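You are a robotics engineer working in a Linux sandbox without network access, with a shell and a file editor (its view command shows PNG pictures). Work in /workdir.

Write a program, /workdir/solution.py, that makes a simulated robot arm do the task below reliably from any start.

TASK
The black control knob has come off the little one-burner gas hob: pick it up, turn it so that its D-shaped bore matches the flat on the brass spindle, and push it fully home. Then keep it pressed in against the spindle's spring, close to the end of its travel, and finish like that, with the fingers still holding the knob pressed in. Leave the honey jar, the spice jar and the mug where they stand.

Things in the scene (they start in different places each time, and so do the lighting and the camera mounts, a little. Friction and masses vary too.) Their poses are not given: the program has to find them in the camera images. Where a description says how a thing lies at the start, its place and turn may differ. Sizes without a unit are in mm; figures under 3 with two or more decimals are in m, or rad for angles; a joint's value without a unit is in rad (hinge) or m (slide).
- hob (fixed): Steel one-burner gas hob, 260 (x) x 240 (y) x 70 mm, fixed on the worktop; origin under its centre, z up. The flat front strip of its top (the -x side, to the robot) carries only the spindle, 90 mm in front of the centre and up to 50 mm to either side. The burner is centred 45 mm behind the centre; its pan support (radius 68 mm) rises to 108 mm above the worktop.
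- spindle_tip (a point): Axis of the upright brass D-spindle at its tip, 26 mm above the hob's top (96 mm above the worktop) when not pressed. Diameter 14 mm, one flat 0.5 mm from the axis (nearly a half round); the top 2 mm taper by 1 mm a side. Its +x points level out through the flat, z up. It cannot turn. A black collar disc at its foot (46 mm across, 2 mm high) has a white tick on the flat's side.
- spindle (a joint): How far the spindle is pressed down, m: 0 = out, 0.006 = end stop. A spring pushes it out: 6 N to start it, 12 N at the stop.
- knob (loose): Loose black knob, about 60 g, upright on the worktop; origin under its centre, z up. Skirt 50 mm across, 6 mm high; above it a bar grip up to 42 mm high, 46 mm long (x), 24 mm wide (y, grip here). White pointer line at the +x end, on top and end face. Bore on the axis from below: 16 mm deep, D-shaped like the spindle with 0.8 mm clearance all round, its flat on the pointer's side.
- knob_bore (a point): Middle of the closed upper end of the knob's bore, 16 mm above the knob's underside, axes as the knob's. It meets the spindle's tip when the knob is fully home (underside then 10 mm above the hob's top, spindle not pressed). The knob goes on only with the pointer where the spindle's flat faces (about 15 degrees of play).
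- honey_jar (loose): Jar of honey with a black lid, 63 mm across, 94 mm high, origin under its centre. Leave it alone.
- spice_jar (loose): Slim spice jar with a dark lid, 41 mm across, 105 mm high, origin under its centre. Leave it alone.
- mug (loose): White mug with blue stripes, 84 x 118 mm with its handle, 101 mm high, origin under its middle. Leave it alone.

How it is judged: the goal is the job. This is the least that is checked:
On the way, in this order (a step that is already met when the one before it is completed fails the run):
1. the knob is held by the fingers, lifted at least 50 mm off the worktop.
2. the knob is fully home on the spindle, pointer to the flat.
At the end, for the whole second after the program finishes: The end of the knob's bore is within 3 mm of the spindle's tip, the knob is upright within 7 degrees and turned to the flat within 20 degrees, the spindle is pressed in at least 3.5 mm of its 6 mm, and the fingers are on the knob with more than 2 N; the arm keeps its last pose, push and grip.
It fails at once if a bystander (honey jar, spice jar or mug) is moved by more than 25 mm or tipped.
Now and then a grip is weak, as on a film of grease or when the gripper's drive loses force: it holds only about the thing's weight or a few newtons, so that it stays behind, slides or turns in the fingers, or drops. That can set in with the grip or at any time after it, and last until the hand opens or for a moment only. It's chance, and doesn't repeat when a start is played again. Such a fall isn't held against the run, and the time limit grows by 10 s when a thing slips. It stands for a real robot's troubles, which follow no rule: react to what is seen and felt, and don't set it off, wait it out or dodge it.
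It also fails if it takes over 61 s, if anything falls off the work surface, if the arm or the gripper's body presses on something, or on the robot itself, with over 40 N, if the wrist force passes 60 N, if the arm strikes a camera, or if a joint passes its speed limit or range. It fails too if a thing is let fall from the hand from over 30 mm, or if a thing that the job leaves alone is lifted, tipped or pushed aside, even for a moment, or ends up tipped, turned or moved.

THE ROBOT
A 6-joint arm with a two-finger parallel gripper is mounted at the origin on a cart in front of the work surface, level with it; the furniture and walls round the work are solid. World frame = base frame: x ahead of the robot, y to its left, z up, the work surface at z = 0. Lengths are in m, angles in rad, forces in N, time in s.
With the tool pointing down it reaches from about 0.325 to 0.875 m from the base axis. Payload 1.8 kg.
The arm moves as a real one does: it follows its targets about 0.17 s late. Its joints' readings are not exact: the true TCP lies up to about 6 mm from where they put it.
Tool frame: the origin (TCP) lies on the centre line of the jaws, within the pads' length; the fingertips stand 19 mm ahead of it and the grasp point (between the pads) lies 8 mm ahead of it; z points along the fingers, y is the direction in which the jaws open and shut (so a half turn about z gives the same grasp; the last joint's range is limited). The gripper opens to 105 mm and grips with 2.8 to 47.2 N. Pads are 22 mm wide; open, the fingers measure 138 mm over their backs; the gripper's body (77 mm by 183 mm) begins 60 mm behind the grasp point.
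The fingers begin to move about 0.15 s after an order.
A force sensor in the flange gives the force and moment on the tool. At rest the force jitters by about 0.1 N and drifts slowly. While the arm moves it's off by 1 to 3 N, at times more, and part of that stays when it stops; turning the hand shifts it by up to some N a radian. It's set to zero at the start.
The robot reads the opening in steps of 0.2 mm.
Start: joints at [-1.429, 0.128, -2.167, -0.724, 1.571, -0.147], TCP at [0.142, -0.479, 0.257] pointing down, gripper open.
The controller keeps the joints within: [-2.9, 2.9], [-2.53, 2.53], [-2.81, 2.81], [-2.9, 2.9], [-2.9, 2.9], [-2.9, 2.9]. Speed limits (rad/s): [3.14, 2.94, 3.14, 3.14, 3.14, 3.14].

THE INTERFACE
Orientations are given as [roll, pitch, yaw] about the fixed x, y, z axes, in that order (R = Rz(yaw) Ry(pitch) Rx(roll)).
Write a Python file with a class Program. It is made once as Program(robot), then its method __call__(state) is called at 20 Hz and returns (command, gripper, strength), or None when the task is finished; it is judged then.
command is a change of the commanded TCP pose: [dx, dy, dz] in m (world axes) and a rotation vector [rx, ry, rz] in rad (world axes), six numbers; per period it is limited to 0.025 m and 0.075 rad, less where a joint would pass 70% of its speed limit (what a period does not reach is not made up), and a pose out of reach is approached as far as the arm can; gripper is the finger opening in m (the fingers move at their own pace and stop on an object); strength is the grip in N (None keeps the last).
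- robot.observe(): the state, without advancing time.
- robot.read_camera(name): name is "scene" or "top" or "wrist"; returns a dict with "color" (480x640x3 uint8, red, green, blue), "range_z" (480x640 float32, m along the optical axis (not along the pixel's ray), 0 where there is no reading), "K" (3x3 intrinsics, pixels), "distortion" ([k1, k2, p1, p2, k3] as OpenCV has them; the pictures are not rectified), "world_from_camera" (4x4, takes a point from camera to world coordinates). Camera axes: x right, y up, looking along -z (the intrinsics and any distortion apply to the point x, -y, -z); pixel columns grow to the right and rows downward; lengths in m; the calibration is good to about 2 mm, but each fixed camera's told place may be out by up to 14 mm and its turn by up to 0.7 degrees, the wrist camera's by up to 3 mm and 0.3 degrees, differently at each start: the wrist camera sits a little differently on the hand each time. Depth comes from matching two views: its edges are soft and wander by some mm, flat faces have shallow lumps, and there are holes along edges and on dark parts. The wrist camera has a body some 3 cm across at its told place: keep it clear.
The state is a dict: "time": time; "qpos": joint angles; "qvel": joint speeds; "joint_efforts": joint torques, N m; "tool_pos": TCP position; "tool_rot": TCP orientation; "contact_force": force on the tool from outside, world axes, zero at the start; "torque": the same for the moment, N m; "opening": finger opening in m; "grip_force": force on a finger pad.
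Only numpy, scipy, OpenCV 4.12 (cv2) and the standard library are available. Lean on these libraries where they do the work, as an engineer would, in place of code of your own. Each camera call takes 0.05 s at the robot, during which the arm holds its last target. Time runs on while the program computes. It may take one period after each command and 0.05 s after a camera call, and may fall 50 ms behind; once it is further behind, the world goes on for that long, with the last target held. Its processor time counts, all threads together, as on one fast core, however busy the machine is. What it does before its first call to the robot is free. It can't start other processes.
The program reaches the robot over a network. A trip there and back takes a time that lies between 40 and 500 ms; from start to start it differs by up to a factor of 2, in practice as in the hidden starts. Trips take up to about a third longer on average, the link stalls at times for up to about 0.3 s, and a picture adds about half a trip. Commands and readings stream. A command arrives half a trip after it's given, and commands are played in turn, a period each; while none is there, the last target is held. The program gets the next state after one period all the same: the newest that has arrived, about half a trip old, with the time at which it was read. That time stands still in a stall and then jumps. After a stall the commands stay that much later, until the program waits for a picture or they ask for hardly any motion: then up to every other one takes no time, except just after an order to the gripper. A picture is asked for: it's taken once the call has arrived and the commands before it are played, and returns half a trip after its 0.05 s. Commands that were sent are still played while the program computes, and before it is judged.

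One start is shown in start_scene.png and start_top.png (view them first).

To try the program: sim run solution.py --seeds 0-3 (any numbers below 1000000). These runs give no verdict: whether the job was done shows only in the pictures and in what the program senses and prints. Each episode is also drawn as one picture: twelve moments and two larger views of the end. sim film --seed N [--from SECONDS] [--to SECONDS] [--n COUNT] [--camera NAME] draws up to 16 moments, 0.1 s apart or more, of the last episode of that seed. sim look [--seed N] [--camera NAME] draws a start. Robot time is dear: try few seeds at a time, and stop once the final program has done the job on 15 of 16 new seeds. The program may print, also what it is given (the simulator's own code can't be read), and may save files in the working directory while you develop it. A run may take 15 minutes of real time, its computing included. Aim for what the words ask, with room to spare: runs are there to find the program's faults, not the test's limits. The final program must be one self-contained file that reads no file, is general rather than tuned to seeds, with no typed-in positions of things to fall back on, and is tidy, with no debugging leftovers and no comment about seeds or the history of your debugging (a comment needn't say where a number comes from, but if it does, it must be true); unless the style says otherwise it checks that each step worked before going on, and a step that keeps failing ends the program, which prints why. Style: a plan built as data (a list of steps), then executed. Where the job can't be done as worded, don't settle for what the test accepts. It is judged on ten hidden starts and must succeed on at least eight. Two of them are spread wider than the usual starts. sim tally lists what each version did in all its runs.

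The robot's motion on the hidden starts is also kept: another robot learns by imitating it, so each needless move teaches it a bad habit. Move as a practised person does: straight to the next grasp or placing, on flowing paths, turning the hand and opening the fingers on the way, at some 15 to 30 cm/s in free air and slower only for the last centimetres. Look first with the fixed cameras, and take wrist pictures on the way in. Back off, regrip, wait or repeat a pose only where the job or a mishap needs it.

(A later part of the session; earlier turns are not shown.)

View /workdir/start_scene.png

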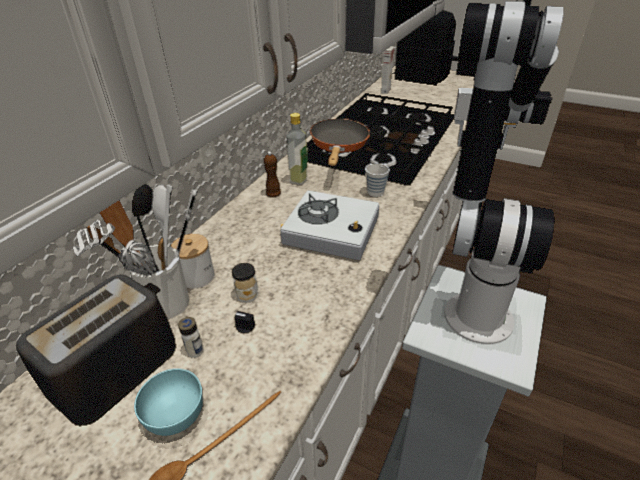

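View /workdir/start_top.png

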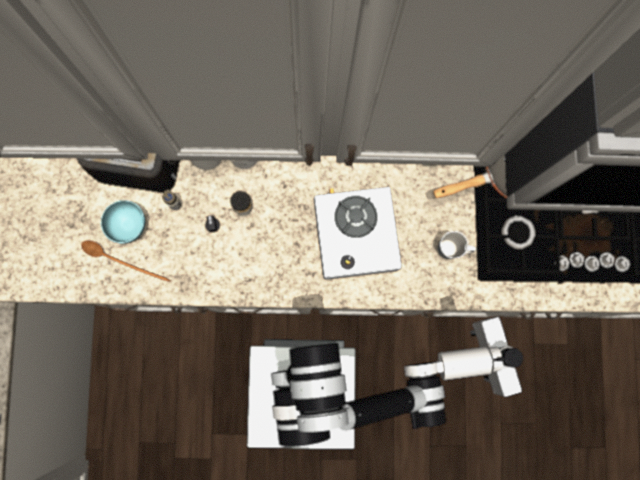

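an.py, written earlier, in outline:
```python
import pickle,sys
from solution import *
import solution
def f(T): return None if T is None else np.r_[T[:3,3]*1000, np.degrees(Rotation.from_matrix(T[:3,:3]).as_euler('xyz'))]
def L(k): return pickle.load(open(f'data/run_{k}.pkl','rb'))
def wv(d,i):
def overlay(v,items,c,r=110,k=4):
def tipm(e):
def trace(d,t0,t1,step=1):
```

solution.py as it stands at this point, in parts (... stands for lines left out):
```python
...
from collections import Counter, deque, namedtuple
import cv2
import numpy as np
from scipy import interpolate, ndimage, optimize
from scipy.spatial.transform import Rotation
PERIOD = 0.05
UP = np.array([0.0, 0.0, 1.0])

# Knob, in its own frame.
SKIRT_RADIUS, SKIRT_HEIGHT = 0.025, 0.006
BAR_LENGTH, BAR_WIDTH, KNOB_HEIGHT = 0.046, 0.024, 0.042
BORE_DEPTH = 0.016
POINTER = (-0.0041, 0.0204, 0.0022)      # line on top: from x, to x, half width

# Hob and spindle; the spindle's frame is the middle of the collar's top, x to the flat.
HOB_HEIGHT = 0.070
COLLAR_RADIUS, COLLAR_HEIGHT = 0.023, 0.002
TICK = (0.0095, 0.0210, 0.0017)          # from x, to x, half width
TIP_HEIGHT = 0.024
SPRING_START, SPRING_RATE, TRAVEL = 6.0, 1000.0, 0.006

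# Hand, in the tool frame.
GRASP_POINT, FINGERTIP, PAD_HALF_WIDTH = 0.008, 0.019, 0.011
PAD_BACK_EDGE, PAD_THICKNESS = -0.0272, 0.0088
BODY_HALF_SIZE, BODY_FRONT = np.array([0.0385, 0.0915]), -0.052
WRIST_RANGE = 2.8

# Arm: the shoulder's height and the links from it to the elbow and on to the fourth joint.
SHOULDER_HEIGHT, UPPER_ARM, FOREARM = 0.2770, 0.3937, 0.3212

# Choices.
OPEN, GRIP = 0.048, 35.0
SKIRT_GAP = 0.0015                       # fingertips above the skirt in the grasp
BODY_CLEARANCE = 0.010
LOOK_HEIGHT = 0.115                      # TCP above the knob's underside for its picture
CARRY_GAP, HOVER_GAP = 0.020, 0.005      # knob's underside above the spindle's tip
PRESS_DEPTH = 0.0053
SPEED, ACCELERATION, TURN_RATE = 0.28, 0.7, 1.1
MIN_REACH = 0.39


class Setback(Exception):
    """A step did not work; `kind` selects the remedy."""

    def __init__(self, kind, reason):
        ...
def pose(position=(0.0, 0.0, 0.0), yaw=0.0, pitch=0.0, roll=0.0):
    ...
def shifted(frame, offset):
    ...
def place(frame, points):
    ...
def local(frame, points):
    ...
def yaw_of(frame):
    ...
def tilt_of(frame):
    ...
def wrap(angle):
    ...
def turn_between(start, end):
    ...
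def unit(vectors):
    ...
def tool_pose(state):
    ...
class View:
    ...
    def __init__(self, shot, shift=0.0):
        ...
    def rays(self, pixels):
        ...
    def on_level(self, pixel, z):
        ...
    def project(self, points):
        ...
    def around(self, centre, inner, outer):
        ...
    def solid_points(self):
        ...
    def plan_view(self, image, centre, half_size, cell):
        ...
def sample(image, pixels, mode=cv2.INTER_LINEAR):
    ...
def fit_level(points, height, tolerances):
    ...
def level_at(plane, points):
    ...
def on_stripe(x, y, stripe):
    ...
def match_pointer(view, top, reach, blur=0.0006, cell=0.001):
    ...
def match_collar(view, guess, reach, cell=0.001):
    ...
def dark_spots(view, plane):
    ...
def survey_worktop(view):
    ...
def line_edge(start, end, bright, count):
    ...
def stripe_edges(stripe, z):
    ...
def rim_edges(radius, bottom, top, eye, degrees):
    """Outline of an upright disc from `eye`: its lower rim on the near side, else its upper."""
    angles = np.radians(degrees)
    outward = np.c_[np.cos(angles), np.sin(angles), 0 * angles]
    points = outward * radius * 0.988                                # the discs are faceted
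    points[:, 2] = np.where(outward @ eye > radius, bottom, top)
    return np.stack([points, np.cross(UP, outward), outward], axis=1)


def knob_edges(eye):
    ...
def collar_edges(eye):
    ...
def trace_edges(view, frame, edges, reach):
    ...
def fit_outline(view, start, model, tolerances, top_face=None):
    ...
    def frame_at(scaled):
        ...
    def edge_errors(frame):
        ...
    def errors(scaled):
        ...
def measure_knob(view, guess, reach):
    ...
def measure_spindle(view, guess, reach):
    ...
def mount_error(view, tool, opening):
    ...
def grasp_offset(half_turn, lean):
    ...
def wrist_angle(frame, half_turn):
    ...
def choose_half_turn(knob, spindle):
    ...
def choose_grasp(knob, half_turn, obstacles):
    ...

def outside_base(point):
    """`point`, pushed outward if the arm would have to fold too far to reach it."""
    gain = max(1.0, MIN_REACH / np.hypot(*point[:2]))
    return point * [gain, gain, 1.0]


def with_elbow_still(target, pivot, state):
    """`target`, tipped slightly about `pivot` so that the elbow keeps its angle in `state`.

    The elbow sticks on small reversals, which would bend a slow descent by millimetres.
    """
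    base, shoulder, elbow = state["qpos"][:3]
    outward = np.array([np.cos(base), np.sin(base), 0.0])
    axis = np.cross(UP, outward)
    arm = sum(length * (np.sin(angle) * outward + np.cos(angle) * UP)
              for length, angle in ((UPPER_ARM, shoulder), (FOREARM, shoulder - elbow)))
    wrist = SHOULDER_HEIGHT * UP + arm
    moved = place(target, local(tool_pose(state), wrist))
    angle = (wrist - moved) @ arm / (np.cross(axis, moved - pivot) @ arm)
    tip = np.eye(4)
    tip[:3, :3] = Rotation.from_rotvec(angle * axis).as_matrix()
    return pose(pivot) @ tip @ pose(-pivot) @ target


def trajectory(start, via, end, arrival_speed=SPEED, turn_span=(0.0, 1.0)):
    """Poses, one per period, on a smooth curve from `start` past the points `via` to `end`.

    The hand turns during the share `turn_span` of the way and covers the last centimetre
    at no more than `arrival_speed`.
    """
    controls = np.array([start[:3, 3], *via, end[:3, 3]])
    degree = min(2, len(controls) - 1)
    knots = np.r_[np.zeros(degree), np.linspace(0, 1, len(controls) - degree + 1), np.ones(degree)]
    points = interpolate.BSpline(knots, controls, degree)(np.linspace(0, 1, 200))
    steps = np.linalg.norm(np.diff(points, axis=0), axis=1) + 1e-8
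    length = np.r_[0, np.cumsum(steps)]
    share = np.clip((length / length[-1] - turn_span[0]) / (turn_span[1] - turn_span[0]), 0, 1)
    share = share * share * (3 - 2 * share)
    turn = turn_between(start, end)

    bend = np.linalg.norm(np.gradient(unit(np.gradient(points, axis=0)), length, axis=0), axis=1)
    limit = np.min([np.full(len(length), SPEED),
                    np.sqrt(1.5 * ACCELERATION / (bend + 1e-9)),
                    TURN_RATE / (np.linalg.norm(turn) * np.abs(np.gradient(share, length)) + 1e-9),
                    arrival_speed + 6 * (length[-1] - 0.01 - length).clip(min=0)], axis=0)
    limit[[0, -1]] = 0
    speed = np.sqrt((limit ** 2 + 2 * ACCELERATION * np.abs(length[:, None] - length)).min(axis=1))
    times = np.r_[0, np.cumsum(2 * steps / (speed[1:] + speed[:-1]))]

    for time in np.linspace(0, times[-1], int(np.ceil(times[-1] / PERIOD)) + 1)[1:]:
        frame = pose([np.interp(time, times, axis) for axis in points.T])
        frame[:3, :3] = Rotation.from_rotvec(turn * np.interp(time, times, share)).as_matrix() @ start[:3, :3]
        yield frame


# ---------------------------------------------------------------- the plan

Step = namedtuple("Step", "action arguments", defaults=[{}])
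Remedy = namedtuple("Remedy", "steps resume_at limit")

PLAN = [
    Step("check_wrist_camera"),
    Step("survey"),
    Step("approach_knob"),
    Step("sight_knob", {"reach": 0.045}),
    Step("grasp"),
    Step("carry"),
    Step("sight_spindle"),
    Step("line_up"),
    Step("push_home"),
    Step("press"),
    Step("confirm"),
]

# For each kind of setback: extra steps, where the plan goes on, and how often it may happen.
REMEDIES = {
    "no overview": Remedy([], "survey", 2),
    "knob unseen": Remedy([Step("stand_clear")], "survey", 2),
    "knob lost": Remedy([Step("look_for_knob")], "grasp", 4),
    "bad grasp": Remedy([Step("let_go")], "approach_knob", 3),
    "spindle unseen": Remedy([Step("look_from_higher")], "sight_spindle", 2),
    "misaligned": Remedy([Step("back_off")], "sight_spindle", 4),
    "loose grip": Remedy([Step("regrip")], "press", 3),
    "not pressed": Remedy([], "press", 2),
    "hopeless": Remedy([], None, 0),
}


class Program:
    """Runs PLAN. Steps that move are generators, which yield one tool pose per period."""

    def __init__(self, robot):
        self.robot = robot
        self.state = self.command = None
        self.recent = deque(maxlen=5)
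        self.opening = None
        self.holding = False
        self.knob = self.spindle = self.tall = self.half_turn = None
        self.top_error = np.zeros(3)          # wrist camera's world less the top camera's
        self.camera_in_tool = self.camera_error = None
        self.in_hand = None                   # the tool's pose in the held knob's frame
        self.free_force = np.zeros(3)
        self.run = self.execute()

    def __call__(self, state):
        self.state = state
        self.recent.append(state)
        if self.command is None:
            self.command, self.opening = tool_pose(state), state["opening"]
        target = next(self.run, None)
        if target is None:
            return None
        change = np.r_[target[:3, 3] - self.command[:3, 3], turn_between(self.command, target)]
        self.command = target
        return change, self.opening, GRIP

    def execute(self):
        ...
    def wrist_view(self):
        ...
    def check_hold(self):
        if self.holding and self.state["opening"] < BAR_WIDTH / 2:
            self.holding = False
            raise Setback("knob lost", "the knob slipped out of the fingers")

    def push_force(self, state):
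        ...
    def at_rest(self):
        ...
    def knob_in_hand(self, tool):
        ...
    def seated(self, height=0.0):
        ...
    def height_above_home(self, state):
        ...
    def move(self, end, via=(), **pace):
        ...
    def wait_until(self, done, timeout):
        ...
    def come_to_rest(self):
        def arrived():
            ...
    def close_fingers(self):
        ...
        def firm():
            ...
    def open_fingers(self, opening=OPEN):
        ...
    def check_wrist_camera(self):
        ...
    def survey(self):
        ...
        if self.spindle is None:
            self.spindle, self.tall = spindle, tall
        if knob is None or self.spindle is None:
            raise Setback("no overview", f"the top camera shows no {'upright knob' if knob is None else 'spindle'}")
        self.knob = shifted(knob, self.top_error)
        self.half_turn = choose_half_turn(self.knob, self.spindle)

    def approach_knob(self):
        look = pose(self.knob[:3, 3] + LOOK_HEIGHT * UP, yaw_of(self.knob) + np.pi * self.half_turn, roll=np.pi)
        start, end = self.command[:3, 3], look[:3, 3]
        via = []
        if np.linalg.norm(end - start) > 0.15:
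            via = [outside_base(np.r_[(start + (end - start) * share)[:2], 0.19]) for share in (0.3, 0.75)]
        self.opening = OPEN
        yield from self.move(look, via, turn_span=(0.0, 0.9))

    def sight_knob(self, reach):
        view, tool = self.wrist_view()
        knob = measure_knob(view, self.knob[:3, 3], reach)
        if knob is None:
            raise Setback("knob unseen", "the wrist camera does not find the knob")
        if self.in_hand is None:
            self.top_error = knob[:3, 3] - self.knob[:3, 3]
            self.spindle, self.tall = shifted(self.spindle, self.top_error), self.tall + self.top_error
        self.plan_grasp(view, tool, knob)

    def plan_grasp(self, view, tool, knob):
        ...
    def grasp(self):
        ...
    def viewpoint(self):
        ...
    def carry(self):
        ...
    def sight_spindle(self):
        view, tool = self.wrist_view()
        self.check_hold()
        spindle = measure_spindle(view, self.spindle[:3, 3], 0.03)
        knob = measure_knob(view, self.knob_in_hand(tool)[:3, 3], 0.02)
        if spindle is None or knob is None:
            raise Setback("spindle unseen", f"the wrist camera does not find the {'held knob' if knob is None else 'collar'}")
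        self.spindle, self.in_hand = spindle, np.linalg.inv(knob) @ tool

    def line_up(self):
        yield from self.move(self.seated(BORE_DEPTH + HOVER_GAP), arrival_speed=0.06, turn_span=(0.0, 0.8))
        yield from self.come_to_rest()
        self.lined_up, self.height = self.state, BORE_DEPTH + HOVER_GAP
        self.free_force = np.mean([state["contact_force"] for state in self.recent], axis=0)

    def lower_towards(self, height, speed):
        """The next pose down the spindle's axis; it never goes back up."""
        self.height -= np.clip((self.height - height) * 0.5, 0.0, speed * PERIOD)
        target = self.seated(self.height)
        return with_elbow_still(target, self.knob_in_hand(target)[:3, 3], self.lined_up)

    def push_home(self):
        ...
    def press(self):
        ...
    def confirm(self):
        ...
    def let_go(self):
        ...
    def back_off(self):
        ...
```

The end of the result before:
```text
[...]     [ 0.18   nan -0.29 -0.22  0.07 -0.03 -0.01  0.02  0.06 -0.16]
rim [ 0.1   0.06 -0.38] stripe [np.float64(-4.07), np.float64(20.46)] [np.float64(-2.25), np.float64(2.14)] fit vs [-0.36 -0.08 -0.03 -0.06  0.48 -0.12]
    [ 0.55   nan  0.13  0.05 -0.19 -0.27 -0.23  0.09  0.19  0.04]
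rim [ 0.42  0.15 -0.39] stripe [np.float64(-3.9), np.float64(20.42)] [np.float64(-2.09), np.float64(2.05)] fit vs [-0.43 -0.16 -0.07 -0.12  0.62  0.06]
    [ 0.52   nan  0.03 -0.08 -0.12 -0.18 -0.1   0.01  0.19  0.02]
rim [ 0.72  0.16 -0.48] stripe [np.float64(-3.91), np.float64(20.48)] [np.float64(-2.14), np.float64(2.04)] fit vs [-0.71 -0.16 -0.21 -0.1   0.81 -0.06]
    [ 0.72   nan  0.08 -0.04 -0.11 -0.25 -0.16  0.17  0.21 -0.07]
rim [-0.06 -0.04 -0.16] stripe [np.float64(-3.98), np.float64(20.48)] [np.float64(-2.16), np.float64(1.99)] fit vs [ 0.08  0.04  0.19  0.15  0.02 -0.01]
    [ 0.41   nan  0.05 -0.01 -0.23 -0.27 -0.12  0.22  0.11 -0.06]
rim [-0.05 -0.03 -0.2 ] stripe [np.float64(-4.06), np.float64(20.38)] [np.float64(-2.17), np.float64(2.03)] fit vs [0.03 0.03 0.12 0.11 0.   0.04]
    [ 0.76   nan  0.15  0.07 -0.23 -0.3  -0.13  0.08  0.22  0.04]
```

```bash
cd /workdir; cat >> t5.py <<'E'
H=[]
for key in (117046017,108953223,102341238):
    d=L(key);e=[x for x in d['ev'] if x[0]=='line_up'][0];v,t=wv(d,3)
    g=[l for l in d['log'] if l[0]=='carry'][0];k=[x for x in d['ev'] if x[0]=='grasp'][0][2]
    H.append((v,t,np.linalg.inv(k)@tool_pose(g[1])))
for R,b,tp in ((25,0,6),(24.7,0,6),(24.8,.5,5.5),(24.8,1,5.5),(24.9,1,5),(24.8,1.5,6)):
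    def ke(eye): return np.concatenate([rim_edges(R/1e3,b/1e3,tp/1e3,eye,np.r_[-6:7:3, 34:327:3]),stripe_edges((-.00395,.0205,.0021),.0424)])
    solution.knob_edges=ke
    print(R,b,tp,np.array([f(measure_knob(v,K[:3,3],.01)@pose(yaw=-yaw_of(K)))[4] for v,K in V]))
    for v,t,G in H:
        K=t@np.linalg.inv(G);print('    ',f(np.linalg.inv(K)@measure_knob(v,K[:3,3],.02)))
E
python3 t5.py | tail -24
```

```text
25 0 6 [0.78 0.51 0.4  0.92 1.1  0.4  0.27]
     [-0.88 -0.73 -0.3  -0.18  1.34 -0.29]
     [-0.29 -0.39  0.57 -0.12  0.75 -0.12]
     [-1.24 -0.94  0.12 -0.45  1.16 -0.47]
24.7 0 6 [0.48 0.56 0.13 0.41 0.33 0.36 0.32]
     [-0.42 -0.68 -0.28 -0.12  0.82 -0.17]
     [ 0.16 -0.36  0.65 -0.09  0.3  -0.07]
     [-0.78 -0.93  0.1  -0.45  0.63 -0.44]
24.8 0.5 5.5 [0.51 0.54 0.22 0.5  0.45 0.41 0.4 ]
     [-0.45 -0.65 -0.27 -0.06  0.87 -0.15]
     [ 0.13 -0.31  0.65 -0.03  0.34 -0.07]
     [-0.8  -0.88  0.09 -0.38  0.65 -0.45]
24.8 1 5.5 [0.53 0.48 0.17 0.42 0.39 0.35 0.34]
     [-0.32 -0.59 -0.29  0.03  0.71 -0.16]
     [ 0.26 -0.26  0.67  0.03  0.18 -0.06]
     [-0.67 -0.81  0.08 -0.29  0.49 -0.43]
24.9 1 5 [0.63 0.6  0.24 0.57 0.52 0.48 0.47]
     [-0.49 -0.61 -0.29 -0.03  0.9  -0.21]
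     [ 0.11 -0.29  0.65 -0.    0.36 -0.07]
     [-0.82 -0.82  0.07 -0.28  0.66 -0.42]
24.8 1.5 6 [0.26 0.49 0.03 0.25 0.2  0.22 0.19]
     [-0.22 -0.53 -0.31  0.11  0.59 -0.13]
     [ 0.38 -0.19  0.7   0.12  0.06 -0.03]
     [-0.54 -0.74  0.08 -0.18  0.39 -0.39]
```

```bash
cd /workdir; cat > ed.py <<'E'
s=open('solution.py').read()
def rep(a,b):
    global s
    assert s.count(a)==1,(s.count(a),a); s=s.replace(a,b)
def between(a,b,new):
    global s
    i=s.index(a);j=s.index(b,i) if b else len(s);s=s[:i]+new+s[j:]
def save(): open('solution.py','w').write(s); open('dbg.py','w').write(s+open('dbg_tail.py').read())
E
python3 - <<'E'
from ed import *
rep("POINTER = (-0.0041, 0.0204, 0.0022)","POINTER = (-0.0040, 0.0205, 0.0021)")
rep("    points = outward * radius * 0.988                                # the discs are faceted\n","    points = outward * (radius - RIM_INSET)\n")
rep("# Hand, in","RIM_INSET = 0.0006                       # skirt and collar look this much smaller in pictures\n\n# Hand, in")
rep('''0.3937, 0.3212
''','''0.3937, 0.3212
SHOULDER_LAG = 0.003                     # rad by which friction holds it back on the way down
''')
between("def with_elbow_still(","def trajectory(",'''def turned_about(point, rotation_vector):
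    turn = np.eye(4)
    turn[:3, :3] = Rotation.from_rotvec(rotation_vector).as_matrix()
    return pose(point) @ turn @ pose(-point)


def against_friction(target, pivot, state):
    """The command that brings the tool to `target` in a slow descent.

    The elbow sticks on small reversals, which would bend the path by millimetres, so the
    hand tips a little about `pivot` to leave the elbow still. The shoulder gets a lead.
    """
    base, shoulder, elbow = state["qpos"][:3]
    outward = np.array([np.cos(base), np.sin(base), 0.0])
    axis = np.cross(UP, outward)
    arm = sum(length * (np.sin(angle) * outward + np.cos(angle) * UP)
              for length, angle in ((UPPER_ARM, shoulder), (FOREARM, shoulder - elbow)))
    wrist = SHOULDER_HEIGHT * UP + arm
    moved = place(target, local(tool_pose(state), wrist))
    tip = (wrist - moved) @ arm / (np.cross(axis, moved - pivot) @ arm)
    return turned_about(SHOULDER_HEIGHT * UP, SHOULDER_LAG * axis) @ turned_about(pivot, tip * axis) @ target


''')
between("# For each kind of setback","class Program",'''# For each kind of setback: extra steps, where the plan goes on, and how often it may happen.
REMEDIES = {
    "no overview": Remedy([], "survey", 2),
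    "knob unseen": Remedy([Step("stand_clear")], "survey", 2),
    "knob lost": Remedy([Step("turn_back")], "sight_knob", 4),
    "bad grasp": Remedy([Step("let_go"), Step("rise_to_look")], "sight_knob", 3),
    "poor view": Remedy([Step("look_from_higher")], "sight_spindle", 2),
    "not home": Remedy([Step("back_off")], "sight_spindle", 4),
    "loose grip": Remedy([Step("regrip")], "press", 3),
    "not pressed": Remedy([], "press", 2),
    "hopeless": Remedy([], None, 0),
}


''')
rep('Step("sight_knob", {"reach": 0.045})','Step("sight_knob", {"reaches": (0.045, 0.12)})')
rep('''        self.command = target
''','''        self.command, self.stride = target, change[:3]
''')
rep('''            self.command, self.opening = tool_pose(state), state["opening"]
''','''            self.command = self.start = tool_pose(state)
            self.opening = state["opening"]
''')
rep('''        self.state = self.command = None
''','''        self.state = self.start = self.command = None
        self.stride = np.zeros(3)             # the last commanded change of place
        self.height = None                    # commanded height of the knob above fully home
''')
rep('''        if self.holding and self.state["opening"] < BAR_WIDTH / 2:
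            self.holding = False
''','''        if self.holding and self.state["opening"] < BAR_WIDTH - 0.006:
            self.holding, self.knob = False, self.knob_in_hand(tool_pose(self.state))
''')
between("    def sight_knob(","        if self.in_hand is None:",'''    def sight_knob(self, reaches):
        view, tool = self.wrist_view()
        expected = self.knob[:3, 3]
        other_level = np.r_[expected[:2], HOB_HEIGHT if expected[2] < HOB_HEIGHT / 2 else 0.0]
        tries = (measure_knob(view, guess, reach) for reach in reaches for guess in (expected, other_level))
        knob = next((found for found in tries if found is not None), None)
        if knob is None:
            raise Setback("knob unseen", "the wrist camera does not find the knob")
''')
rep('raise Setback("spindle unseen"','raise Setback("poor view"')
rep("        self.lined_up, self.height = self.state, BORE_DEPTH + HOVER_GAP\n","        self.height = BORE_DEPTH + HOVER_GAP\n")
between("        return with_elbow_still(",None,'''        return against_friction(target, self.knob_in_hand(target)[:3, 3], self.state)

    def push_home(self):
        """Lower the knob down the spindle until the bore's end meets the tip."""
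        entered, held_up = False, 0
        for _ in range(round(6 / PERIOD)):
            reached, force = self.height_above_home(self.state), self.push_force(self.state)
            on_spring = force > 0.8 * SPRING_START
            if on_spring and reached < 0.001:
                return
            entered |= reached < BORE_DEPTH - 0.002 and not on_spring
            held_up = held_up + 1 if on_spring and not entered else 0
            if force > FORCE_LIMIT or held_up > 12:
                raise Setback("not home", f"the knob stopped {reached * 1000:.0f} mm short of home")
            # The command leads the readings by no more than the spring can take up.
            if entered:
                yield self.lower_towards(max(min(reached, 0.0) - 0.0045, -0.012), 0.025)
            else:
                yield self.lower_towards(BORE_DEPTH - TRAVEL, 0.016)
        raise Setback("not home", "the knob met no spring")

    def press(self):
        """Press until force and depth both say that the spindle is near the end of its travel."""
        wanted = SPRING_START + SPRING_RATE * PRESS_DEPTH
        shortfall, idle = 0.0, 0
        for _ in range(round(5 / PERIOD)):
            readings = [(self.height_above_home(state), self.push_force(state)) for state in self.recent]
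            loaded = [reading for reading in readings if reading[1] > 0.8 * SPRING_START]
            height, force = np.mean(loaded, axis=0) if loaded else (readings[-1][0], SPRING_START)
            goal = min(height - (wanted - force) / SPRING_RATE, -0.0045)
            if force > FORCE_LIMIT or (height - goal < 0.0004 and self.at_rest()):
                return
            idle = idle + 1 if self.at_rest() and np.linalg.norm(self.stride) < 0.0001 else 0
            if idle > 8:
                shortfall, idle = height - self.height, 0
            yield self.lower_towards(max(goal - shortfall, -0.014), 0.012)
        raise Setback("not pressed", f"the push stays at {force:.1f} N")

    def confirm(self):
        view, tool = self.wrist_view()
        self.check_hold()
        knob = measure_knob(view, self.knob_in_hand(tool)[:3, 3], 0.015)
        if knob is None:
            raise Setback("not pressed", "the wrist camera does not find the knob on the spindle")
        self.in_hand = np.linalg.inv(knob) @ tool
        on_spindle = np.linalg.inv(self.spindle) @ knob
        depth, force = TIP_HEIGHT - BORE_DEPTH - on_spindle[2, 3], self.push_force(self.state)
        report = (f"{depth * 1000:.1f} mm down with {force:.1f} N, {np.degrees(yaw_of(on_spindle)):.0f} deg "
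                  f"from the flat, {np.degrees(tilt_of(on_spindle)):.0f} deg from upright")
        if depth < 0.002 or abs(yaw_of(on_spindle)) > 0.3 or tilt_of(on_spindle) > 0.11:
            raise Setback("not home", f"the knob sits badly: {report}")
        self.height = min(self.height_above_home(self.state), -depth)
        if self.state["grip_force"] < GRIP / 4:
            raise Setback("loose grip", f"the grip is down to {self.state['grip_force']:.1f} N")
        if depth < 0.004 or force < SPRING_START + SPRING_RATE * 0.0043:
            raise Setback("not pressed", f"the knob is only {report}")
        print(f"The knob is {report}.")

    # ------------------------------------------------------------ steps of the remedies

    def brake(self):
        while np.linalg.norm(self.stride) > 0.003:
            yield shifted(self.command, self.stride - 0.003 * unit(self.stride))

    def let_go(self):
        yield from self.open_fingers()

    def rise_to_look(self):
        look = self.look_pose()
        yield from self.move(look, [np.r_[self.command[:2, 3], look[2, 3]]], turn_span=(0.4, 1.0))

    def turn_back(self):
        """Go back over the place where the knob left the fingers."""
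        self.opening = OPEN
        yield from self.brake()
        below = self.tall[np.hypot(*(self.tall[:, :2] - self.knob[:2, 3]).T) < 0.03]
        self.knob = pose([*self.knob[:2, 3], HOB_HEIGHT if len(below) > 10 else 0.0], yaw_of(self.knob))
        yield from self.rise_to_look()

    def stand_clear(self):
        """Take the arm out of the top camera's view of the worktop."""
        above = np.r_[self.command[:2, 3], 0.2]
        midway = outside_base((above + self.start[:3, 3]) / 2)
        yield from self.move(self.start, [above, midway], turn_span=(0.2, 1.0))
        yield from self.come_to_rest()

    def look_from_higher(self):
        yield from self.move(shifted(self.command, 0.025 * UP))

    def back_off(self):
        """Draw the knob straight off the spindle and return to where both can be seen."""
        view, tool = self.wrist_view()
        knob = measure_knob(view, self.knob_in_hand(tool)[:3, 3], 0.02)
        if knob is not None:
            self.in_hand = np.linalg.inv(knob) @ tool
        end = self.viewpoint()
        via = [np.r_[self.command[:2, 3], end[2, 3] - drop] for drop in (0.02, 0.0)]
        yield from self.move(end, via, turn_span=(0.5, 1.0))

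    def regrip(self):
        yield from self.open_fingers(BAR_WIDTH + 0.012)
        if not (yield from self.close_fingers()):
            raise Setback("loose grip", "the fingers do not take hold again")
        self.holding = True
''')
rep('''        look = pose(self.knob[:3, 3] + LOOK_HEIGHT * UP, yaw_of(self.knob) + np.pi * self.half_turn, roll=np.pi)
''','''        look = self.look_pose()
''')
rep('''    def approach_knob(''','''    def look_pose(self):
        return pose(self.knob[:3, 3] + LOOK_HEIGHT * UP, yaw_of(self.knob) + np.pi * self.half_turn, roll=np.pi)

    def approach_knob(''')
rep("PRESS_DEPTH = 0.0053\n","PRESS_DEPTH, FORCE_LIMIT = 0.0054, 25.0\n")
rep("SKIRT_GAP = 0.0015 ","SKIRT_GAP = 0.0005 ")
save()
E
sim run dbg.py --seeds 0-7
```

```text
seed 0: ran (13.71 s, 0.27 s of it while the program computed)
  peaks (forces smoothed over 0.04 s; joint_speed as a share of its limit): {'wrist_N': 11.38, 'joint_speed': 0.26}
  printed:
    The knob is 5.4 mm down with 11.2 N, -0 deg from the flat, 1 deg from upright.
    Done: the knob is home and held pressed in.
    117046017 check_wrist_camera@0.0 survey@0.0 approach_knob@0.0 sight_knob@4.3 grasp@4.6 carry@6.1 sight_spindle@8.4 line_up@8.7 push_home@9.9 press@11.4 confirm@12.0
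    in_hand ([-0.14, -0.01, 27.12], [179.9, -1.0, 0.1]) F 11.0 h -5.4 grip 35.0
seed 1: ran (12.93 s, 0.32 s of it while the program computed)
  peaks (forces smoothed over 0.04 s; joint_speed as a share of its limit): {'wrist_N': 11.25, 'joint_speed': 0.3}
  printed:
    The knob is 4.8 mm down with 10.9 N, 0 deg from the flat, 1 deg from upright.
    Done: the knob is home and held pressed in.
    108953223 check_wrist_camera@0.0 survey@0.0 approach_knob@0.0 sight_knob@4.0 grasp@4.3 carry@5.8 sight_spindle@7.6 line_up@7.9 push_home@9.1 press@10.5 confirm@11.2
    in_hand ([-0.07, 0.0, 30.43], [-180.0, -0.2, -0.1]) F 11.5 h -4.8 grip 35.0
seed 2: ran (13.62 s, 0.12 s of it while the program computed)
  peaks (forces smoothed over 0.04 s; joint_speed as a share of its limit): {'wrist_N': 11.92, 'joint_speed': 0.28}
  printed:
    The knob is 5.5 mm down with 11.3 N, 0 deg from the flat, 1 deg from upright.
    Done: the knob is home and held pressed in.
    102341238 check_wrist_camera@0.0 survey@0.0 approach_knob@0.0 sight_knob@4.2 grasp@4.5 carry@6.0 sight_spindle@8.3 line_up@8.6 push_home@9.7 press@11.1 confirm@12.0
    in_hand ([0.26, 0.2, 26.21], [179.7, -0.7, 0.3]) F 11.2 h -5.4 grip 35.0
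seed 3: ran (14.0 s, 0.34 s of it while the program computed)
  peaks (forces smoothed over 0.04 s; joint_speed as a share of its limit): {'wrist_N': 15.07, 'joint_speed': 0.27}
  printed:
    The knob is 5.8 mm down with 14.5 N, -0 deg from the flat, 1 deg from upright.
    Done: the knob is home and held pressed in.
    112183856 check_wrist_camera@0.0 survey@0.0 approach_knob@0.0 sight_knob@4.0 grasp@4.3 carry@5.9 sight_spindle@7.7 line_up@8.1 push_home@9.3 press@10.8 confirm@12.2
    in_hand ([-0.42, -0.03, 26.76], [179.9, -1.0, 0.4]) F 11.2 h -5.6 grip 35.0
seed 4: ran (13.36 s, 0.32 s of it while the program computed)
  peaks (forces smoothed over 0.04 s; joint_speed as a share of its limit): {'wrist_N': 11.34, 'joint_speed': 0.27}
  printed:
    The knob is 5.2 mm down with 11.1 N, 0 deg from the flat, 1 deg from upright.
    Done: the knob is home and held pressed in.
    99286773 check_wrist_camera@0.0 survey@0.0 approach_knob@0.0 sight_knob@4.0 grasp@4.3 carry@5.8 sight_spindle@7.9 line_up@8.2 push_home@9.4 press@10.9 confirm@11.6
    in_hand ([-0.31, 0.06, 26.78], [179.9, -0.6, -0.3]) F 11.1 h -5.2 grip 35.0
seed 5: ran (13.82 s, 0.29 s of it while the program computed)
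  peaks (forces smoothed over 0.04 s; joint_speed as a share of its limit): {'wrist_N': 11.25, 'joint_speed': 0.28}
  printed:
    The knob is 5.7 mm down with 10.7 N, 0 deg from the flat, 1 deg from upright.
    Done: the knob is home and held pressed in.
    96797213 check_wrist_camera@0.0 survey@0.0 approach_knob@0.0 sight_knob@4.2 grasp@4.5 carry@6.0 sight_spindle@8.1 line_up@8.5 push_home@9.7 press@11.3 confirm@12.0
    in_hand ([-0.63, 0.29, 27.15], [179.7, -0.7, 0.4]) F 11.1 h -5.7 grip 35.0
seed 6: ran (13.42 s, 0.3 s of it while the program computed)
  peaks (forces smoothed over 0.04 s; joint_speed as a share of its limit): {'wrist_N': 11.87, 'joint_speed': 0.29}
  printed:
    The knob is 5.4 mm down with 11.8 N, 0 deg from the flat, 0 deg from upright.
    Done: the knob is home and held pressed in.
    102646819 check_wrist_camera@0.0 survey@0.0 approach_knob@0.0 sight_knob@3.9 grasp@4.2 carry@5.7 sight_spindle@7.6 line_up@7.9 push_home@9.1 press@10.5 confirm@11.7
    in_hand ([-0.21, -0.1, 26.66], [-179.9, -0.6, -0.1]) F 11.4 h -5.2 grip 35.0
seed 7: ran (13.97 s, 0.32 s of it while the program computed)
  peaks (forces smoothed over 0.04 s; joint_speed as a share of its limit): {'wrist_N': 11.6, 'joint_speed': 0.26}
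  printed:
    The knob is 5.6 mm down with 11.8 N, -0 deg from the flat, 1 deg from upright.
    Done: the knob is home and held pressed in.
    98274582 check_wrist_camera@0.0 survey@0.0 approach_knob@0.0 sight_knob@4.2 grasp@4.5 carry@6.0 sight_spindle@7.8 line_up@8.1 push_home@9.3 press@10.8 confirm@12.1
    in_hand ([0.79, 0.25, 26.61], [179.7, -0.7, -0.3]) F 11.5 h -5.3 grip 35.0
seed 0 drawn, picture: /workdir/pics/film_24_0.png
seed 1 drawn, picture: /workdir/pics/film_24_1.png
seed 2 drawn, picture: /workdir/pics/film_24_2.png
seed 3 drawn, picture: /workdir/pics/film_24_3.png
seed 4 drawn, picture: /workdir/pics/film_24_4.png
seed 5 drawn, picture: /workdir/pics/film_24_5.png
seed 6 drawn, picture: /workdir/pics/film_24_6.png
seed 7 drawn, picture: /workdir/pics/film_24_7.png
8 run
```

```bash
cd /workdir; python3 -c "
from an import *
for k in (117046017,108953223,102341238,112183856,99286773,96797213,102646819,98274582):
    d=L(k);e=d['ev'][-1];inv=np.linalg.inv
    rows=[((inv(e[3])@tool_pose(st)@inv(e[4]))[:3,3]*1000-[0,0,8],e[3][:3,:3].T@(st['contact_force']-e[5]),st['grip_force']) for n,st,c,o in d['log'] if n in('push_home','press')]
    ent=min(rows,key=lambda r:abs(r[0][2]-15.5));F=np.array([r[1] for r in rows if r[0][2]>2])
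    print(k,'entry',ent[0],'maxF',abs(F).max(0),'end',rows[-1][1],'mingrip',min(l[1]['grip_force'] for l in d['log'] if l[0] in('carry','line_up','push_home','press')),f(inv(e[4])))
ktrace(L(112183856),9.2,13)
d=L(108953223);trace(d,5.5,6.6)
"
```

View /workdir/pics/film_24_3.png

```text
117046017 entry [-0.24 -0.33 15.19] maxF [0.67 0.5  0.65] end [-4.29  0.83 11.27] mingrip 34.9990251660347 [ -0.08  -0.01  27.06 179.92  -0.9    0.16]
108953223 entry [-0.21 -0.37 15.69] maxF [0.9  0.45 1.06] end [-3.87  0.1  11.  ] mingrip 5.6571943033486605 [ -0.03   0.08  30.38 179.91  -0.18  -0.09]
102341238 entry [-0.19 -0.46 15.66] maxF [0.53 0.62 0.58] end [-5.82 -0.76 11.3 ] mingrip 34.997284105047584 [  0.24   0.23  26.28 179.65  -0.71   0.28]
112183856 entry [-0.17 -0.52 15.55] maxF [0.67 0.6  1.02] end [-3.86 -0.51 11.24] mingrip 34.99739329330623 [ -0.37  -0.01  26.86 179.9   -0.9    0.32]
99286773 entry [-0.17 -0.49 15.87] maxF [0.74 0.46 0.7 ] end [-4.28 -1.4  11.13] mingrip 34.99734040349722 [ -0.29   0.06  26.81 179.91  -0.62  -0.31]
96797213 entry [-0.26 -0.43 15.66] maxF [0.6  0.91 0.89] end [-4.56 -0.53 11.08] mingrip 34.997489084489644 [ -0.58   0.31  27.18 179.68  -0.64   0.48]
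102646819 entry [-0.33 -0.53 15.66] maxF [0.6  0.55 0.46] end [-4.27 -0.9  11.21] mingrip 34.997244123369455 [ -0.15  -0.02  26.61 179.93  -0.5   -0.09]
98274582 entry [-0.22 -0.41 15.55] maxF [0.73 0.71 0.98] end [-3.78 -0.78 11.11] mingrip 34.99847081489861 [  0.74   0.3   26.7  179.73  -0.73  -0.44]
line_ 9.2 [-0.  0. 21.] [-1.75 -0.21 21.29] [-0.06 -0.14 -0.37] -2436.2 23.9 35.0
line_ 9.24 [-0.  0. 21.] [-1.14 -0.49 21.43] [-0.33 -0.   -0.04] -2435.3 23.9 35.0
push_ 9.3 [-0.53 -0.08 18.82] [-0.64 -0.58 21.64] [-0.33  0.28  0.39] -2434.4 23.9 35.0
push_ 9.35 [-0.53 -0.08 18.02] [-0.32 -0.55 21.82] [-0.59  0.34  0.03] -2433.9 23.9 35.0
push_ 9.39 [-0.54 -0.08 17.22] [-0.15 -0.52 21.92] [-0.36  0.15 -0.35] -2433.6 23.9 35.0
push_ 9.44 [-0.54 -0.08 16.42] [-0.   -0.5  21.98] [-0.21  0.19 -0.18] -2433.3 23.9 35.0
push_ 9.5 [-0.54 -0.08 15.62] [ 0.1  -0.48 21.98] [-0.18 -0.01  0.1 ] -2433.0 23.9 35.0
push_ 9.55 [-0.54 -0.08 14.82] [ 0.17 -0.47 21.97] [-0.43  0.15  0.18] -2432.9 23.9 35.0
push_ 9.6 [-0.55 -0.08 14.02] [ 0.4  -0.45 21.93] [-0.44 -0.01  0.38] -2432.8 23.9 35.0
push_ 9.65 [-0.55 -0.09 13.22] [ 0.69 -0.38 21.57] [-0.08 -0.08 -0.05] -2432.9 23.9 35.0
push_ 9.69 [-0.55 -0.09 12.42] [ 0.65 -0.39 20.77] [-0.12  0.03  0.27] -2432.9 23.9 35.0
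push_ 9.75 [-0.55 -0.09 11.62] [ 0.4  -0.43 19.37] [0.46 0.07 0.54] -2432.9 23.9 35.0
push_ 9.8 [-0.55 -0.09 10.82] [ 0.16 -0.46 18.21] [-0.06  0.06  0.2 ] -2432.9 23.9 35.0
push_ 9.85 [-0.56 -0.09 10.02] [-0.01 -0.5  17.2 ] [0.13 0.07 0.22] -2432.9 23.9 35.0
push_ 9.9 [-0.56 -0.09  9.32] [-0.15 -0.52 16.31] [-0.01 -0.1   0.53] -2432.9 23.9 35.0
push_ 9.95 [-0.56 -0.09  8.97] [-0.17 -0.52 15.55] [ 0.1  -0.16  0.53] -2432.9 23.9 35.0
push_ 10.0 [-0.56 -0.09  8.79] [-0.17 -0.53 14.81] [-0.1  -0.    0.03] -2432.8 23.9 35.0
push_ 10.05 [-0.56 -0.09  8.71] [-0.16 -0.51 14.07] [-0.03  0.3  -0.  ] -2432.8 23.9 35.0
push_ 10.1 [-0.56 -0.09  7.46] [-0.15 -0.52 13.3 ] [0.56 0.36 0.12] -2432.8 23.9 35.0
push_ 10.14 [-0.57 -0.09  6.21] [-0.15 -0.52 12.65] [-0.33  0.19  0.41] -2432.8 23.9 35.0
push_ 10.2 [-0.57 -0.09  4.96] [-0.18 -0.52 11.7 ] [-0.16 -0.2   0.44] -2432.8 23.9 35.0
push_ 10.25 [-0.58 -0.09  3.71] [-0.2  -0.53 10.95] [-0.09 -0.25 -0.18] -2432.8 23.9 35.0
push_ 10.29 [-0.58 -0.09  2.46] [-0.26 -0.52 10.39] [ 0.21 -0.5   0.21] -2432.8 23.9 35.0
push_ 10.35 [-0.58 -0.09  1.21] [-0.29 -0.53  9.86] [-0.2 -0.2 -0. ] -2432.8 23.9 35.0
push_ 10.4 [-0.59 -0.09 -0.04] [-0.19 -0.52  9.6 ] [-0.15 -0.02 -0.05] -2432.8 23.9 35.0
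push_ 10.45 [-0.59 -0.09 -1.29] [-0.02 -0.49  9.22] [-0.26 -0.06  0.21] -2432.8 23.9 35.0
push_ 10.5 [-0.59 -0.09 -2.54] [ 0.08 -0.49  8.49] [-0.41  0.07  1.02] -2432.8 23.9 35.0
push_ 10.55 [-0.6  -0.09 -3.79] [ 0.06 -0.49  7.39] [-0.12  0.21  0.32] -2432.8 23.9 35.0
push_ 10.6 [-0.6  -0.09 -4.84] [-0.03 -0.51  6.05] [0.02 0.18 0.22] -2432.8 23.9 35.0
push_ 10.65 [-0.6  -0.09 -5.36] [-0.15 -0.52  4.63] [-0.48  0.14 -0.5 ] -2432.8 23.9 35.0
push_ 10.7 [-0.6  -0.09 -5.62] [-0.24 -0.54  3.23] [ 0.31 -0.17  0.15] -2432.8 23.9 35.0
push_ 10.75 [-0.6  -0.09 -5.75] [-0.31 -0.54  1.89] [ 0.33  0.04 -0.27] -2432.8 23.9 35.0
push_ 10.79 [-0.6  -0.09 -5.82] [-0.34 -0.56  0.81] [-0.32  0.42 -0.  ] -2432.8 23.9 35.0
press 10.85 [-0.61 -0.09 -6.25] [ 0.   -0.41 -0.26] [-0.73  0.38  6.36] -2432.7 23.9 35.0
press 10.9 [-0.61 -0.09 -6.51] [ 0.24 -0.34 -1.14] [-1.62  0.14  7.07] -2432.7 23.9 35.0
press 10.95 [-0.61 -0.09 -6.7 ] [ 0.22 -0.31 -2.16] [-2.11  1.07  7.82] -2432.7 23.9 35.0
press 11.0 [-0.61 -0.09 -6.79] [ 0.29 -0.31 -2.97] [-1.64  0.79  8.92] -2432.7 23.9 35.0
press 11.05 [-0.61 -0.09 -6.81] [ 0.32 -0.32 -3.55] [-2.23  1.01  9.63] -2432.7 23.9 35.0
press 11.1 [-0.61 -0.09 -6.83] [ 0.43 -0.29 -3.85] [-1.96  0.81  9.92] -2432.6 23.9 35.0
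press 11.14 [-0.61 -0.09 -6.87] [ 0.5  -0.27 -3.99] [-1.55  0.72  9.56] -2432.6 23.9 35.0
press 11.2 [-0.61 -0.09 -6.87] [ 0.62 -0.25 -4.15] [-1.93  1.1  10.23] -2432.6 23.9 35.0
press 11.25 [-0.61 -0.09 -6.87] [ 0.69 -0.24 -4.31] [-2.54  1.15 10.34] -2432.6 23.9 35.0
press 11.3 [-0.61 -0.09 -6.9 ] [ 0.69 -0.25 -4.52] [-2.52  0.87 10.01] -2432.7 23.9 35.0
press 11.35 [-0.61 -0.09 -6.96] [ 0.69 -0.26 -4.71] [-2.62  1.3  10.37] -2432.7 23.9 35.0
press 11.4 [-0.61 -0.09 -6.97] [ 0.71 -0.25 -4.81] [-2.44  1.26 10.52] -2432.7 23.9 35.0
press 11.45 [-0.61 -0.09 -7.01] [ 0.69 -0.26 -4.9 ] [-2.83  1.6  10.63] -2432.7 23.9 35.0
press 11.5 [-0.61 -0.09 -7.08] [ 0.71 -0.25 -4.92] [-2.96  1.42 10.49] -2432.7 23.9 35.0
press 11.55 [-0.61 -0.09 -7.11] [ 0.7  -0.25 -4.95] [-2.95  1.06 10.44] -2432.7 23.9 35.0
press 11.6 [-0.61 -0.09 -7.15] [ 0.7  -0.26 -4.96] [-3.11  0.87 10.45] -2432.7 23.9 35.0
press 11.65 [-0.61 -0.09 -7.17] [ 0.71 -0.24 -4.97] [-3.01  1.24 10.68] -2432.7 23.9 35.0
press 11.7 [-0.61 -0.09 -7.17] [ 0.71 -0.24 -4.99] [-2.95  1.   10.79] -2432.7 23.9 35.0
press 11.74 [-0.61 -0.09 -7.56] [ 0.73 -0.26 -5.  ] [-2.97  1.47 10.75] -2432.7 23.9 35.0
press 11.8 [-0.61 -0.09 -7.74] [ 0.73 -0.24 -5.03] [-3.21  1.42 10.67] -2432.7 23.9 35.0
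press 11.85 [-0.61 -0.1  -7.82] [ 0.73 -0.25 -5.08] [-3.13  1.15 10.64] -2432.7 23.9 35.0
press 11.9 [-0.61 -0.1  -7.88] [ 0.73 -0.25 -5.13] [-3.24  1.08 10.67] -2432.7 23.9 35.0
press 11.95 [-0.61 -0.1  -7.95] [ 0.73 -0.26 -5.17] [-2.96  1.19 10.5 ] -2432.7 23.9 35.0
press 11.99 [-0.61 -0.1  -8.  ] [ 0.72 -0.24 -5.19] [-3.03  1.36 10.85] -2432.7 23.9 35.0
press 12.04 [-0.61 -0.1  -8.03] [ 0.74 -0.24 -5.23] [-3.56  1.51 10.86] -2432.7 23.9 35.0
press 12.1 [-0.61 -0.1  -8.03] [ 0.74 -0.23 -5.36] [-3.88  1.31 11.39] -2432.7 23.9 35.0
press 12.14 [-0.61 -0.1  -8.03] [ 0.74 -0.23 -5.51] [-3.56  1.58 11.24] -2432.7 23.9 35.0
confi 12.2 [-0.61 -0.1  -8.03] [ 0.73 -0.24 -5.7 ] [-3.93  1.43 11.25] -2432.7 23.9 35.0
grasp 5.52 [416.46 290.97  22.8 ] [415.09 292.33  27.67] [0.2  8.32 0.68] 48.0 0.0
grasp 5.57 [416.46 290.97  22.8 ] [415.51 291.87  26.04] [0.73 8.83 0.58] 48.0 0.0
grasp 5.62 [416.46 290.97  22.8 ] [415.72 291.41  24.84] [-0.29  8.65 -0.03] 48.0 0.0
grasp 5.67 [416.46 290.97  22.8 ] [415.91 291.09  24.23] [-0.45  8.23  0.1 ] 43.8 0.0
grasp 5.72 [416.46 290.97  22.8 ] [416.19 290.93  24.14] [-0.3   8.54 -0.03] 36.2 0.0
grasp 5.77 [416.46 290.97  22.8 ] [416.46 290.83  24.25] [-0.47  8.58  0.2 ] 27.3 0.0
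carry 5.82 [416.46 290.97  24.23] [416.62 290.76  24.32] [-0.15  8.2  -0.36] 23.9 35.0
carry 5.87 [416.46 290.96  26.29] [416.67 290.68  24.31] [ 0.27  8.53 -0.34] 23.9 35.0
carry 5.92 [416.47 290.91  30.44] [416.7  290.65  24.31] [-0.23  8.03 -0.61] 23.9 35.0
carry 5.97 [416.49 290.77  36.35] [416.72 290.61  24.31] [-0.51  8.65 -0.43] 23.9 35.0
carry 6.02 [416.54 290.47  43.94] [416.72 290.59  24.31] [-0.12  8.61 -0.66] 23.9 35.0
carry 6.07 [416.63 289.89  53.22] [416.75 290.6   24.32] [-0.31  8.52 -0.65] 23.9 35.0
carry 6.12 [416.8  288.86  64.15] [416.76 290.59  24.34] [-0.25  8.5  -0.47] 23.9 35.0
carry 6.17 [417.08 287.09  76.71] [416.81 290.59  24.49] [-0.6   7.88 -1.44] 23.9 35.0
carry 6.22 [417.51 284.32  90.15] [416.81 290.54  25.56] [-0.51  8.68 -1.25] 23.9 35.0
carry 6.27 [418.14 280.37 103.31] [416.93 290.5   28.5 ] [-0.69  8.45 -1.99] 23.9 35.0
carry 6.32 [419.02 274.83 115.83] [418.13 290.9   34.51] [-0.29  8.49 -2.49] 23.9 35.0
carry 6.37 [420.12 267.87 126.28] [419.16 290.99  42.48] [-0.11  8.56 -2.29] 23.9 35.0
carry 6.42 [421.37 259.97 133.94] [419.59 290.48  51.71] [ 0.27  9.   -1.19] 23.9 35.0
carry 6.47 [422.77 251.11 139.11] [419.97 289.41  62.38] [ 0.1   8.65 -2.16] 23.9 35.0
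carry 6.52 [424.36 241.08 142.  ] [420.61 287.72  74.5 ] [-0.32  8.3  -1.37] 23.9 35.0
carry 6.57 [426.19 229.53 142.6 ] [421.51 285.14  87.56] [-0.44  9.35 -1.03] 23.9 35.0
```

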